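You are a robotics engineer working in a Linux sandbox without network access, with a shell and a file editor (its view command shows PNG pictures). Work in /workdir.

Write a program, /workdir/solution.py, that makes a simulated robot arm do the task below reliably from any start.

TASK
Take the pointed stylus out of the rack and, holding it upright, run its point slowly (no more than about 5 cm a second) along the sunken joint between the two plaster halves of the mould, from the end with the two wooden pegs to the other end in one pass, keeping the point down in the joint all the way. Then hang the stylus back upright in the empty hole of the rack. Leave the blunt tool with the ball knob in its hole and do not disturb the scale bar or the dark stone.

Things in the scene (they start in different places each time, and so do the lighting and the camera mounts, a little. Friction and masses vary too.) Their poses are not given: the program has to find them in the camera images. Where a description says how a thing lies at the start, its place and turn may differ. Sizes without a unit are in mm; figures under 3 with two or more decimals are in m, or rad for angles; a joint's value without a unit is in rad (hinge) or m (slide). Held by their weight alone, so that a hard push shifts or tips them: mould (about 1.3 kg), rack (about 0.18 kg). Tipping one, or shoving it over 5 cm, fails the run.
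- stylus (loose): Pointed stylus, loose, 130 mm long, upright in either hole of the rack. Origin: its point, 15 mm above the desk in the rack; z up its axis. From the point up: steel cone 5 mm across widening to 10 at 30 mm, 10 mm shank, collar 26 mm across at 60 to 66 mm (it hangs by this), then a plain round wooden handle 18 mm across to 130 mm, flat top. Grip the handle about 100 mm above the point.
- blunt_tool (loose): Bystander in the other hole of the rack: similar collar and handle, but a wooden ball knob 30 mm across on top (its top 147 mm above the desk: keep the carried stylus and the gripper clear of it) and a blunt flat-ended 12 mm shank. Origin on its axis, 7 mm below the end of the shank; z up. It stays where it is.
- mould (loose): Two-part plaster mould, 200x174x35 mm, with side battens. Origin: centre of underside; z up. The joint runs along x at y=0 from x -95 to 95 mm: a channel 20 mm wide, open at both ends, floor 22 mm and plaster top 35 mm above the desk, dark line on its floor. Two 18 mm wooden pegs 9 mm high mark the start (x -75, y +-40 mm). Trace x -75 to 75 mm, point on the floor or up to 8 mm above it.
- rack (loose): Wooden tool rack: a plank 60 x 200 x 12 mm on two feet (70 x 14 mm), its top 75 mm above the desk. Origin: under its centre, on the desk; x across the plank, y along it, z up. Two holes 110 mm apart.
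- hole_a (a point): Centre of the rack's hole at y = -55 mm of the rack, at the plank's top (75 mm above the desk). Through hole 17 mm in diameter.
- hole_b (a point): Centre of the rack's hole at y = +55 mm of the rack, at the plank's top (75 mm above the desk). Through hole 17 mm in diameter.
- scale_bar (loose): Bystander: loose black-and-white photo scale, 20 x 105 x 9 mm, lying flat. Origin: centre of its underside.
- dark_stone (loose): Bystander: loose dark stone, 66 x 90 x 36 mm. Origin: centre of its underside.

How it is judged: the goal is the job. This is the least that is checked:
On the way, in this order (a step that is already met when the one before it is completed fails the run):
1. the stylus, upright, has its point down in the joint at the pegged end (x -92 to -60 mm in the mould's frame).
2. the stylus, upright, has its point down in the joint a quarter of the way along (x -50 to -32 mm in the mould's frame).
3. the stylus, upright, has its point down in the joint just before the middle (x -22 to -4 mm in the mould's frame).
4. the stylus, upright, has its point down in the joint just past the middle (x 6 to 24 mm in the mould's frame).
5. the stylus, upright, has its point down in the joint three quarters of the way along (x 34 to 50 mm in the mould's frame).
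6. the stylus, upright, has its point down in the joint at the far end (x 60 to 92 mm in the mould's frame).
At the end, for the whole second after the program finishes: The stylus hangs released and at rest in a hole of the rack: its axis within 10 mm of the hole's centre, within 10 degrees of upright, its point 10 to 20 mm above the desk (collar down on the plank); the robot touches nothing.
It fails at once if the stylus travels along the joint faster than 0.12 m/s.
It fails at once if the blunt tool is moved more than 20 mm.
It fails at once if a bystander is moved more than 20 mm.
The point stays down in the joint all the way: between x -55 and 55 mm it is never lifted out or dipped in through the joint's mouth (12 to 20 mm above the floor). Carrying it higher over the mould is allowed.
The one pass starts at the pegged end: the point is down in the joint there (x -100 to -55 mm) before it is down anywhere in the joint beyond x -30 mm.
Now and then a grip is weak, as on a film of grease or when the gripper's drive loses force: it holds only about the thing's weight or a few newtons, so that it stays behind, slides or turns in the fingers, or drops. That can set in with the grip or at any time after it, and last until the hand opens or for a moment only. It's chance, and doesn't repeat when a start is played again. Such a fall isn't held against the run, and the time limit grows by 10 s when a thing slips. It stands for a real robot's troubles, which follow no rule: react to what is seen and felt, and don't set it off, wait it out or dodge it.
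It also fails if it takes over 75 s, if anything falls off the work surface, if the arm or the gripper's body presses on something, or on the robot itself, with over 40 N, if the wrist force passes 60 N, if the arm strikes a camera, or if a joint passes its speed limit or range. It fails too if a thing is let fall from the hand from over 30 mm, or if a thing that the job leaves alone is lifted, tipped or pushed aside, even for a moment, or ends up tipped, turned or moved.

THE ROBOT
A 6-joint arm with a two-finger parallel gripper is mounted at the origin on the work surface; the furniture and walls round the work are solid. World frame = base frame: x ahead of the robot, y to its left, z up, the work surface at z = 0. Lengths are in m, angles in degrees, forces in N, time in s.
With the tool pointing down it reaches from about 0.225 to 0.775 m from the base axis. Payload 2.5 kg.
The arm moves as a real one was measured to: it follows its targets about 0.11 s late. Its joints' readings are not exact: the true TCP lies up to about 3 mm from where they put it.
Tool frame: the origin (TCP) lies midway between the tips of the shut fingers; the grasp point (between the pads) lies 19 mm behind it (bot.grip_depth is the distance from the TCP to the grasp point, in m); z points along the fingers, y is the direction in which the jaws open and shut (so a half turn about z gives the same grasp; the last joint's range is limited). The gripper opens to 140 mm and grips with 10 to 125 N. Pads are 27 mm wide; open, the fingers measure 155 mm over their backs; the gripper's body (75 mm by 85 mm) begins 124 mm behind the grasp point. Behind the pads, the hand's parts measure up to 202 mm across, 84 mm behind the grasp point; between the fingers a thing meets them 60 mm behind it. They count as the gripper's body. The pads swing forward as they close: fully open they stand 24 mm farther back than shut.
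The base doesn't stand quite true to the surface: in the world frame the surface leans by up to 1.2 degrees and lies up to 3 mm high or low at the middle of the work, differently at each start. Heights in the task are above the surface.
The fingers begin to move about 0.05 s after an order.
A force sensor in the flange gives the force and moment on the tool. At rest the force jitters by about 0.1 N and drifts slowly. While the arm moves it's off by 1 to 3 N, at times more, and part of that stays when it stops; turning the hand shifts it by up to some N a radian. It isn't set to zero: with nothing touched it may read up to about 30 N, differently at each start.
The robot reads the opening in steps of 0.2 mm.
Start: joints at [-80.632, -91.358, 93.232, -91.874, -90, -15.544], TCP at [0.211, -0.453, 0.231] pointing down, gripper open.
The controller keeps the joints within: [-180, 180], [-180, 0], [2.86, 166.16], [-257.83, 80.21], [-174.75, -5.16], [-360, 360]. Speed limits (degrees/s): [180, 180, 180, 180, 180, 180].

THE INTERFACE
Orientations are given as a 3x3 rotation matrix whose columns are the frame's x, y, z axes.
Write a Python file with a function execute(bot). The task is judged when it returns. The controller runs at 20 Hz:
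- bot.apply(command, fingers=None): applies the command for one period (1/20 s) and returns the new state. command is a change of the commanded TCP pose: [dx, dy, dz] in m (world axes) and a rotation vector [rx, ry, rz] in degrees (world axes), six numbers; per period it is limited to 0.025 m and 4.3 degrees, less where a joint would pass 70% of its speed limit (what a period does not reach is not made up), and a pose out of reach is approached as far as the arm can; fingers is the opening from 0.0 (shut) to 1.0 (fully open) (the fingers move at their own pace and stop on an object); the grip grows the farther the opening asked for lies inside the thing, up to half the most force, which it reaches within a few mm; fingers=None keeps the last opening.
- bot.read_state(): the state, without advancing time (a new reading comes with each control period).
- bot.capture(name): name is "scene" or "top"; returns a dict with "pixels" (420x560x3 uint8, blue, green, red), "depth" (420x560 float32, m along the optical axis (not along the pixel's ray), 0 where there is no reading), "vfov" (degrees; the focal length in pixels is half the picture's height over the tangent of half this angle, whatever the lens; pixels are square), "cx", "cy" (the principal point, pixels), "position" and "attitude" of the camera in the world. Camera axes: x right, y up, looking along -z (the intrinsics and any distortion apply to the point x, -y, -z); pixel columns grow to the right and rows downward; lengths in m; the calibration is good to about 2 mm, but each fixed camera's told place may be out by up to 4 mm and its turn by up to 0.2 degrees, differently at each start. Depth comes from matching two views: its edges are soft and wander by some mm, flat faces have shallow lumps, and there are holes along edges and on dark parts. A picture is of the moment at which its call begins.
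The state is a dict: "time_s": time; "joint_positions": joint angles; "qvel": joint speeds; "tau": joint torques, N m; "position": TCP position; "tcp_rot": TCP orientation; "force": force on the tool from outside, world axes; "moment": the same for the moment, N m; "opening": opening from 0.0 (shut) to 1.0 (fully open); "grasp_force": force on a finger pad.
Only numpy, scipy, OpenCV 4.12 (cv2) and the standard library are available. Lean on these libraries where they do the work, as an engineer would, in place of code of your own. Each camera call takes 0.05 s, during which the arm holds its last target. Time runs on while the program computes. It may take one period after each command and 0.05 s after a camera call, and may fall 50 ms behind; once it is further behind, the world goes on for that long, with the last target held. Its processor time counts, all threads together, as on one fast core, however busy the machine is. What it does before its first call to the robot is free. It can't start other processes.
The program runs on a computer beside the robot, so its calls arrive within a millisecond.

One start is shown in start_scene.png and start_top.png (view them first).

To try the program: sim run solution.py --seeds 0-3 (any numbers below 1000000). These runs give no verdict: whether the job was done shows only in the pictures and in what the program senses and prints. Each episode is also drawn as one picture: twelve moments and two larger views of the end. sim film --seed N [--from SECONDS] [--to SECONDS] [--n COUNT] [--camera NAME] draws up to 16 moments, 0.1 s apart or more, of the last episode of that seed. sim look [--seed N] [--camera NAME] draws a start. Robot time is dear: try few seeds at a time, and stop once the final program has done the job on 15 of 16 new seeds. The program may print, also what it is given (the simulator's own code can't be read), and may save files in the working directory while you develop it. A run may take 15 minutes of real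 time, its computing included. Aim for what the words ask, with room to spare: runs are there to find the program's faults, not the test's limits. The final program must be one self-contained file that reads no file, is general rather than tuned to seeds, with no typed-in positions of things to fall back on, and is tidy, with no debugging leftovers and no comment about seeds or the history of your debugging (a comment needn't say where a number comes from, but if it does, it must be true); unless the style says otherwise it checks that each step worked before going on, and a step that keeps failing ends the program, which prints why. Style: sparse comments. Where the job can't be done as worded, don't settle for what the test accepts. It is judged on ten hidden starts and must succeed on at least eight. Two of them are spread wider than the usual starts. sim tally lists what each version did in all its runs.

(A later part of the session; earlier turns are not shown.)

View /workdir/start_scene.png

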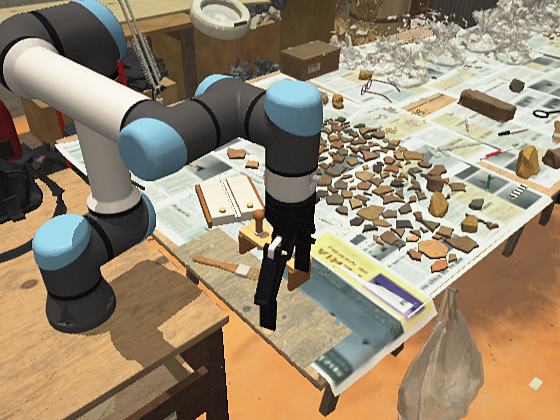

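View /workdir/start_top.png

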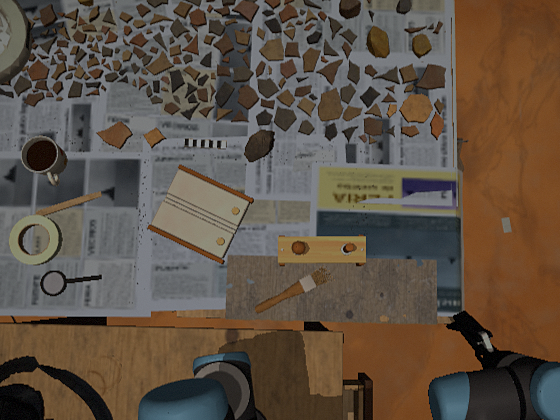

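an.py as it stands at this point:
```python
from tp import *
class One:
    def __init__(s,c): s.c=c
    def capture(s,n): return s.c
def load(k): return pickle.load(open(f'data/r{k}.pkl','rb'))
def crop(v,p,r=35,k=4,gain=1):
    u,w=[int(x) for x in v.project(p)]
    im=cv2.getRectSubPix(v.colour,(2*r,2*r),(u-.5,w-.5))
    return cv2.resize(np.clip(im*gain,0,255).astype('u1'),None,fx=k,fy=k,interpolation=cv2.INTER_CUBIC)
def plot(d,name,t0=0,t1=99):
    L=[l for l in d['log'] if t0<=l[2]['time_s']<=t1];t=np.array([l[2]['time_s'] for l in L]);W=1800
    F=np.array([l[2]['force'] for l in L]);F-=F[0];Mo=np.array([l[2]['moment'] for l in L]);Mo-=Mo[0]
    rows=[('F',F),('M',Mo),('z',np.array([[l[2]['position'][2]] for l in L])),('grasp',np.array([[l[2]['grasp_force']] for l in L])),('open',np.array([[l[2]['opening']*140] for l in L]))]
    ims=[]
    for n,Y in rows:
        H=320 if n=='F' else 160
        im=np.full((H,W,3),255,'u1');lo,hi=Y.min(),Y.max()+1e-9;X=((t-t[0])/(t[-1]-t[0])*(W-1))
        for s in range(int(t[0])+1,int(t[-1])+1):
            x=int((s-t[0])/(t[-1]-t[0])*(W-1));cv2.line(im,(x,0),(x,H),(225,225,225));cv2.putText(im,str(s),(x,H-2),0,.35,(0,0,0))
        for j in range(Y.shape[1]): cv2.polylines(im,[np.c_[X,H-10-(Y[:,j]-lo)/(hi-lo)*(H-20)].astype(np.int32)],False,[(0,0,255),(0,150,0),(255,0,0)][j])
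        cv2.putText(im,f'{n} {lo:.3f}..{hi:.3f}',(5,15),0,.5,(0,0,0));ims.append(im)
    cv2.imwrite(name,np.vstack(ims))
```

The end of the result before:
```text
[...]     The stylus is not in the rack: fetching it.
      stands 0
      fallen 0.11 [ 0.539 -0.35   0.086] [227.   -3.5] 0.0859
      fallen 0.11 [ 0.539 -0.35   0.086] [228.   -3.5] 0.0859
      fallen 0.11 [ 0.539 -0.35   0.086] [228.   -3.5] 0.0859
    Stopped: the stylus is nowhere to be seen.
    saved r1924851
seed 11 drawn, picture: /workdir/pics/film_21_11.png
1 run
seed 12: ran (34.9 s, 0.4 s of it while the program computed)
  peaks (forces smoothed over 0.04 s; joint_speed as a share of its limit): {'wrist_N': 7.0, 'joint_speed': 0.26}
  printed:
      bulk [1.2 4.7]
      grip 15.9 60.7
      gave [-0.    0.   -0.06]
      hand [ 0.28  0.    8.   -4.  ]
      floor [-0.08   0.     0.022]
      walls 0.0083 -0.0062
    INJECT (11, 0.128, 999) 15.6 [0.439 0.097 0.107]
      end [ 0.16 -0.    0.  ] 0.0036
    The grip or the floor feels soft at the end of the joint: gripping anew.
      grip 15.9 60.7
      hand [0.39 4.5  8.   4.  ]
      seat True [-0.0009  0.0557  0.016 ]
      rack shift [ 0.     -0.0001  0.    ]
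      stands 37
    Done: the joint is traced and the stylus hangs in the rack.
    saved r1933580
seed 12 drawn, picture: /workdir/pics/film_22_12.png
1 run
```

```bash
cd /workdir; sim film --seed 11 --from 8.2 --to 14 --n 8; python3 -c "
from an import *
d=load(1924851)
for c,f,s in d['log']:
    if 8.1<s['time_s']<13: print(round(s['time_s'],2),f,round(s['opening']*140,1),round(s['grasp_force'],1),s['force'].round(1),s['position'].round(4))
T=[s[2] for s in d['shots'] if s[0]=='top']
cv2.imwrite('pics/A.png',cv2.resize(np.vstack([T[0]['pixels'][100:340,100:460],T[-1]['pixels'][100:340,100:460]]),None,fx=3,fy=3,interpolation=cv2.INTER_CUBIC))"
```

View /workdir/pics/A.png

View /workdir/pics/film_20_10.png

```text
picture: /workdir/pics/part_2_11.png
8.19 None 15.9 60.7 [-5.8  4.7 -6.1] [ 0.4105 -0.0158  0.2039]
8.24 None 15.9 60.7 [-5.7  4.3 -5.6] [ 0.4105 -0.0158  0.2036]
8.29 0.127 15.9 60.7 [-5.   4.1 -5.4] [ 0.4106 -0.0159  0.2026]
8.34 0.127 17.8 4.8 [-5.7  4.6 -5.5] [ 0.4106 -0.0159  0.2005]
8.39 0.127 17.8 3.6 [-6.2  4.5 -5.2] [ 0.4106 -0.016   0.1973]
8.44 0.127 17.8 3.6 [-6.3  4.3 -5.8] [ 0.4106 -0.016   0.1929]
8.49 0.127 17.8 3.6 [-4.6  5.  -6. ] [ 0.4106 -0.016   0.1876]
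8.54 0.127 17.8 3.6 [-5.8  4.4 -6.5] [ 0.4106 -0.0161  0.1815]
8.59 0.127 17.8 3.6 [-6.   5.2 -6. ] [ 0.4106 -0.0161  0.1749]
8.64 0.127 17.8 3.6 [-5.5  5.3 -6.4] [ 0.4106 -0.0161  0.1679]
8.69 0.127 17.8 3.6 [-5.4  5.5 -6.1] [ 0.4106 -0.0162  0.161 ]
8.74 0.127 17.8 3.6 [-6.2  5.  -6.7] [ 0.4105 -0.0162  0.1543]
8.79 0.127 17.8 3.6 [-5.5  4.9 -6. ] [ 0.4105 -0.0163  0.1481]
8.84 0.127 17.8 3.6 [-5.9  4.8 -5.9] [ 0.4104 -0.0163  0.1427]
8.89 0.127 17.8 3.6 [-5.7  4.8 -6.3] [ 0.4104 -0.0163  0.1381]
8.94 0.127 17.8 3.6 [-5.8  4.3 -6.9] [ 0.4103 -0.0163  0.1348]
8.99 0.127 17.8 3.6 [-5.8  4.2 -6.5] [ 0.4103 -0.0163  0.1326]
9.04 0.127 17.8 3.6 [-5.9  4.2 -6.3] [ 0.4103 -0.0163  0.1316]
9.09 0.127 17.8 3.6 [-5.7  4.7 -5.9] [ 0.4104 -0.0164  0.1311]
9.14 0.127 17.8 3.6 [-5.4  4.5 -5.7] [ 0.4104 -0.0164  0.131 ]
9.19 0.127 17.8 3.6 [-5.6  4.2 -5.7] [ 0.4104 -0.0164  0.1309]
9.24 0.127 17.8 3.6 [-5.9  4.4 -5.6] [ 0.4105 -0.0164  0.1309]
9.29 0.127 17.8 3.6 [-5.4  4.6 -5.9] [ 0.4105 -0.0164  0.1306]
9.34 0.127 17.8 3.6 [-5.7  5.1 -5.8] [ 0.4105 -0.0164  0.1299]
9.39 0.127 17.8 3.6 [-5.8  5.3 -5.8] [ 0.4105 -0.0164  0.1291]
9.44 0.127 17.8 3.6 [-6.1  5.5 -5.4] [ 0.4105 -0.0164  0.1283]
9.49 0.127 17.8 3.6 [-5.8  5.3 -6.3] [ 0.4105 -0.0164  0.1274]
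9.54 0.127 17.8 3.6 [-6.   5.1 -6.5] [ 0.4105 -0.0164  0.1266]
9.59 0.127 17.8 3.6 [-5.8  4.9 -6. ] [ 0.4105 -0.0164  0.1257]
9.64 0.127 17.8 3.6 [-5.2  5.2 -5.8] [ 0.4105 -0.0164  0.1248]
9.69 0.127 17.8 3.6 [-5.8  5.3 -5.6] [ 0.4105 -0.0164  0.1239]
9.74 0.127 17.8 3.6 [-5.6  5.7 -5.5] [ 0.4105 -0.0165  0.123 ]
9.79 0.127 17.8 3.6 [-5.5  5.2 -5.2] [ 0.4105 -0.0165  0.1222]
9.84 0.127 17.8 3.6 [-5.9  5.4 -6. ] [ 0.4105 -0.0165  0.1213]
9.89 0.127 17.8 3.6 [-6.9  5.  -5.5] [ 0.4105 -0.0165  0.1204]
9.94 0.127 17.8 3.6 [-6.5  4.9 -5.3] [ 0.4105 -0.0165  0.1195]
9.99 0.127 17.8 3.6 [-6.6  5.4 -6. ] [ 0.4105 -0.0165  0.1186]
10.04 0.127 17.8 3.6 [-6.2  5.8 -5.7] [ 0.4105 -0.0165  0.1178]
10.09 0.127 17.8 3.6 [-5.6  5.1 -5. ] [ 0.4105 -0.0165  0.1169]
10.14 0.127 17.8 3.6 [-5.5  5.2 -5.3] [ 0.4105 -0.0165  0.116 ]
10.19 0.127 17.8 3.6 [-4.9  4.6 -5.6] [ 0.4105 -0.0165  0.1151]
10.24 0.127 17.8 3.6 [-5.1  4.9 -5. ] [ 0.4105 -0.0165  0.1142]
10.29 0.127 17.8 3.6 [-4.8  4.6 -5.3] [ 0.4105 -0.0165  0.1134]
10.34 0.127 17.8 3.6 [-5.3  5.4 -6. ] [ 0.4105 -0.0165  0.1125]
10.39 0.127 17.8 3.6 [-5.   5.5 -6.5] [ 0.4105 -0.0165  0.1116]
10.44 0.127 17.8 3.6 [-5.3  5.4 -6. ] [ 0.4105 -0.0165  0.1107]
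10.49 0.127 17.8 3.6 [-5.4  5.6 -6.1] [ 0.4105 -0.0165  0.1098]
10.54 0.127 17.8 3.6 [-5.1  4.8 -6.8] [ 0.4104 -0.0166  0.1091]
10.59 0.127 17.8 3.6 [-5.5  4.7 -6.3] [ 0.4104 -0.0166  0.1085]
10.64 0.127 17.8 3.6 [-5.6  4.8 -6.2] [ 0.4105 -0.0166  0.1079]
10.69 0.127 17.8 3.6 [-5.3  5.  -6.2] [ 0.4105 -0.0166  0.1074]
10.74 0.127 17.8 3.6 [-4.9  4.8 -6.6] [ 0.4105 -0.0166  0.1069]
10.79 0.127 17.8 3.6 [-5.2  4.5 -6.6] [ 0.4105 -0.0166  0.1064]
10.84 0.127 17.8 3.6 [-5.1  4.7 -6.6] [ 0.4105 -0.0166  0.1059]
10.89 0.127 17.8 3.6 [-5.5  4.2 -6.1] [ 0.4105 -0.0166  0.1054]
10.94 0.127 17.8 3.6 [-5.3  4.4 -6.2] [ 0.4105 -0.0166  0.1049]
10.99 0.127 17.8 3.6 [-4.9  4.4 -6. ] [ 0.4105 -0.0166  0.1044]
11.04 0.127 17.8 3.6 [-5.3  4.1 -5.4] [ 0.4105 -0.0166  0.1039]
11.09 0.127 17.8 3.6 [-5.5  4.2 -6.1] [ 0.4105 -0.0166  0.1034]
11.14 0.127 17.8 3.6 [-5.5  4.4 -6.4] [ 0.4105 -0.0166  0.1029]
11.19 0.127 17.8 3.6 [-5.5  5.  -6.3] [ 0.4105 -0.0166  0.1024]
11.24 0.127 17.8 3.6 [-5.3  4.6 -6.2] [ 0.4105 -0.0166  0.1019]
11.29 0.127 17.8 3.6 [-5.   4.4 -6.2] [ 0.4105 -0.0166  0.1014]
11.34 0.127 17.8 3.6 [-5.1  4.6 -5.9] [ 0.4105 -0.0166  0.1009]
11.39 0.127 17.8 3.6 [-5.2  4.6 -6.3] [ 0.4105 -0.0166  0.1004]
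11.44 0.127 17.8 3.8 [-5.6  4.8 -4.4] [ 0.4105 -0.0166  0.0999]
11.49 0.127 17.8 4.1 [-5.7  4.5  0.5] [ 0.4107 -0.0167  0.0996]
11.54 0.127 17.8 4.2 [-5.6  4.7  1.4] [ 0.4108 -0.0168  0.0994]
11.59 0.125 17.8 3.9 [-5.6  4.2 -3.5] [ 0.4108 -0.0168  0.0996]
11.64 0.135 17.8 5.9 [-4.7  4.4 -5.6] [ 0.4107 -0.0167  0.0999]
11.69 0.145 18.9 0.0 [-4.8  4.9 -5.4] [ 0.4107 -0.0167  0.1   ]
11.74 0.16 20.3 0.0 [-4.9  4.6 -5.9] [ 0.4107 -0.0167  0.1001]
11.79 0.2 22.4 0.0 [-5.1  4.6 -5.5] [ 0.4107 -0.0167  0.1001]
11.84 0.22 27.7 0.0 [-4.9  4.5 -5.3] [ 0.4106 -0.0167  0.1001]
11.89 0.22 30.7 0.0 [-5.3  4.6 -5.5] [ 0.4107 -0.0167  0.1001]
11.94 0.22 30.9 0.0 [-5.   5.  -5.4] [ 0.4106 -0.0167  0.1001]
11.99 None 30.9 0.0 [-5.   4.8 -5.4] [ 0.4106 -0.0167  0.1001]
12.04 None 30.9 0.0 [-5.1  5.  -5.7] [ 0.4106 -0.0167  0.1002]
12.09 None 30.9 0.0 [-5.1  5.  -5.4] [ 0.4106 -0.0167  0.1004]
12.14 0.22 30.9 0.0 [-4.8  4.7 -5.2] [ 0.4106 -0.0167  0.1006]
12.19 0.21 30.9 0.0 [-5.   4.9 -5.5] [ 0.4106 -0.0167  0.1008]
12.24 0.19999999999999998 29.4 0.0 [-5.1  4.7 -5.4] [ 0.4106 -0.0167  0.1009]
12.29 0.18999999999999997 28.1 0.0 [-5.1  4.6 -5.3] [ 0.4105 -0.0167  0.1009]
12.34 0.17999999999999997 26.7 0.0 [-5.4  4.4 -5.5] [ 0.4105 -0.0166  0.1009]
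12.39 0.16999999999999996 25.2 0.0 [-5.   4.5 -5.6] [ 0.4105 -0.0166  0.1009]
12.44 0.15999999999999995 23.9 0.0 [-4.8  4.7 -5.6] [ 0.4105 -0.0166  0.1009]
12.49 0.14999999999999994 22.4 0.0 [-4.8  4.6 -5. ] [ 0.4105 -0.0166  0.1009]
12.54 0.13999999999999993 21.1 0.0 [-5.1  4.8 -5.2] [ 0.4105 -0.0166  0.1009]
12.59 0.12999999999999992 19.6 0.0 [-5.2  4.8 -5. ] [ 0.4105 -0.0166  0.1009]
12.64 0.11999999999999991 18.3 0.0 [-5.   4.7 -5.1] [ 0.4105 -0.0166  0.1009]
12.69 0.1099999999999999 16.8 0.0 [-5.2  4.4 -5.6] [ 0.4105 -0.0166  0.1009]
12.74 0.0 15.4 0.0 [-4.8  4.5 -5.3] [ 0.4105 -0.0166  0.1009]
12.79 0.0 5.5 0.0 [-5.1  4.6 -5.2] [ 0.4105 -0.0166  0.1009]
12.84 0.0 0.2 0.0 [-5.2  4.6 -5.4] [ 0.4105 -0.0166  0.1009]
12.89 0.0 0.0 0.0 [-4.7  4.6 -5.2] [ 0.4105 -0.0166  0.1009]
12.94 0.0 0.0 0.0 [-5.4  4.6 -5.5] [ 0.4105 -0.0167  0.1009]
12.99 0.32 0.0 0.0 [-4.9  4.4 -5.7] [ 0.4105 -0.0166  0.1009]
```

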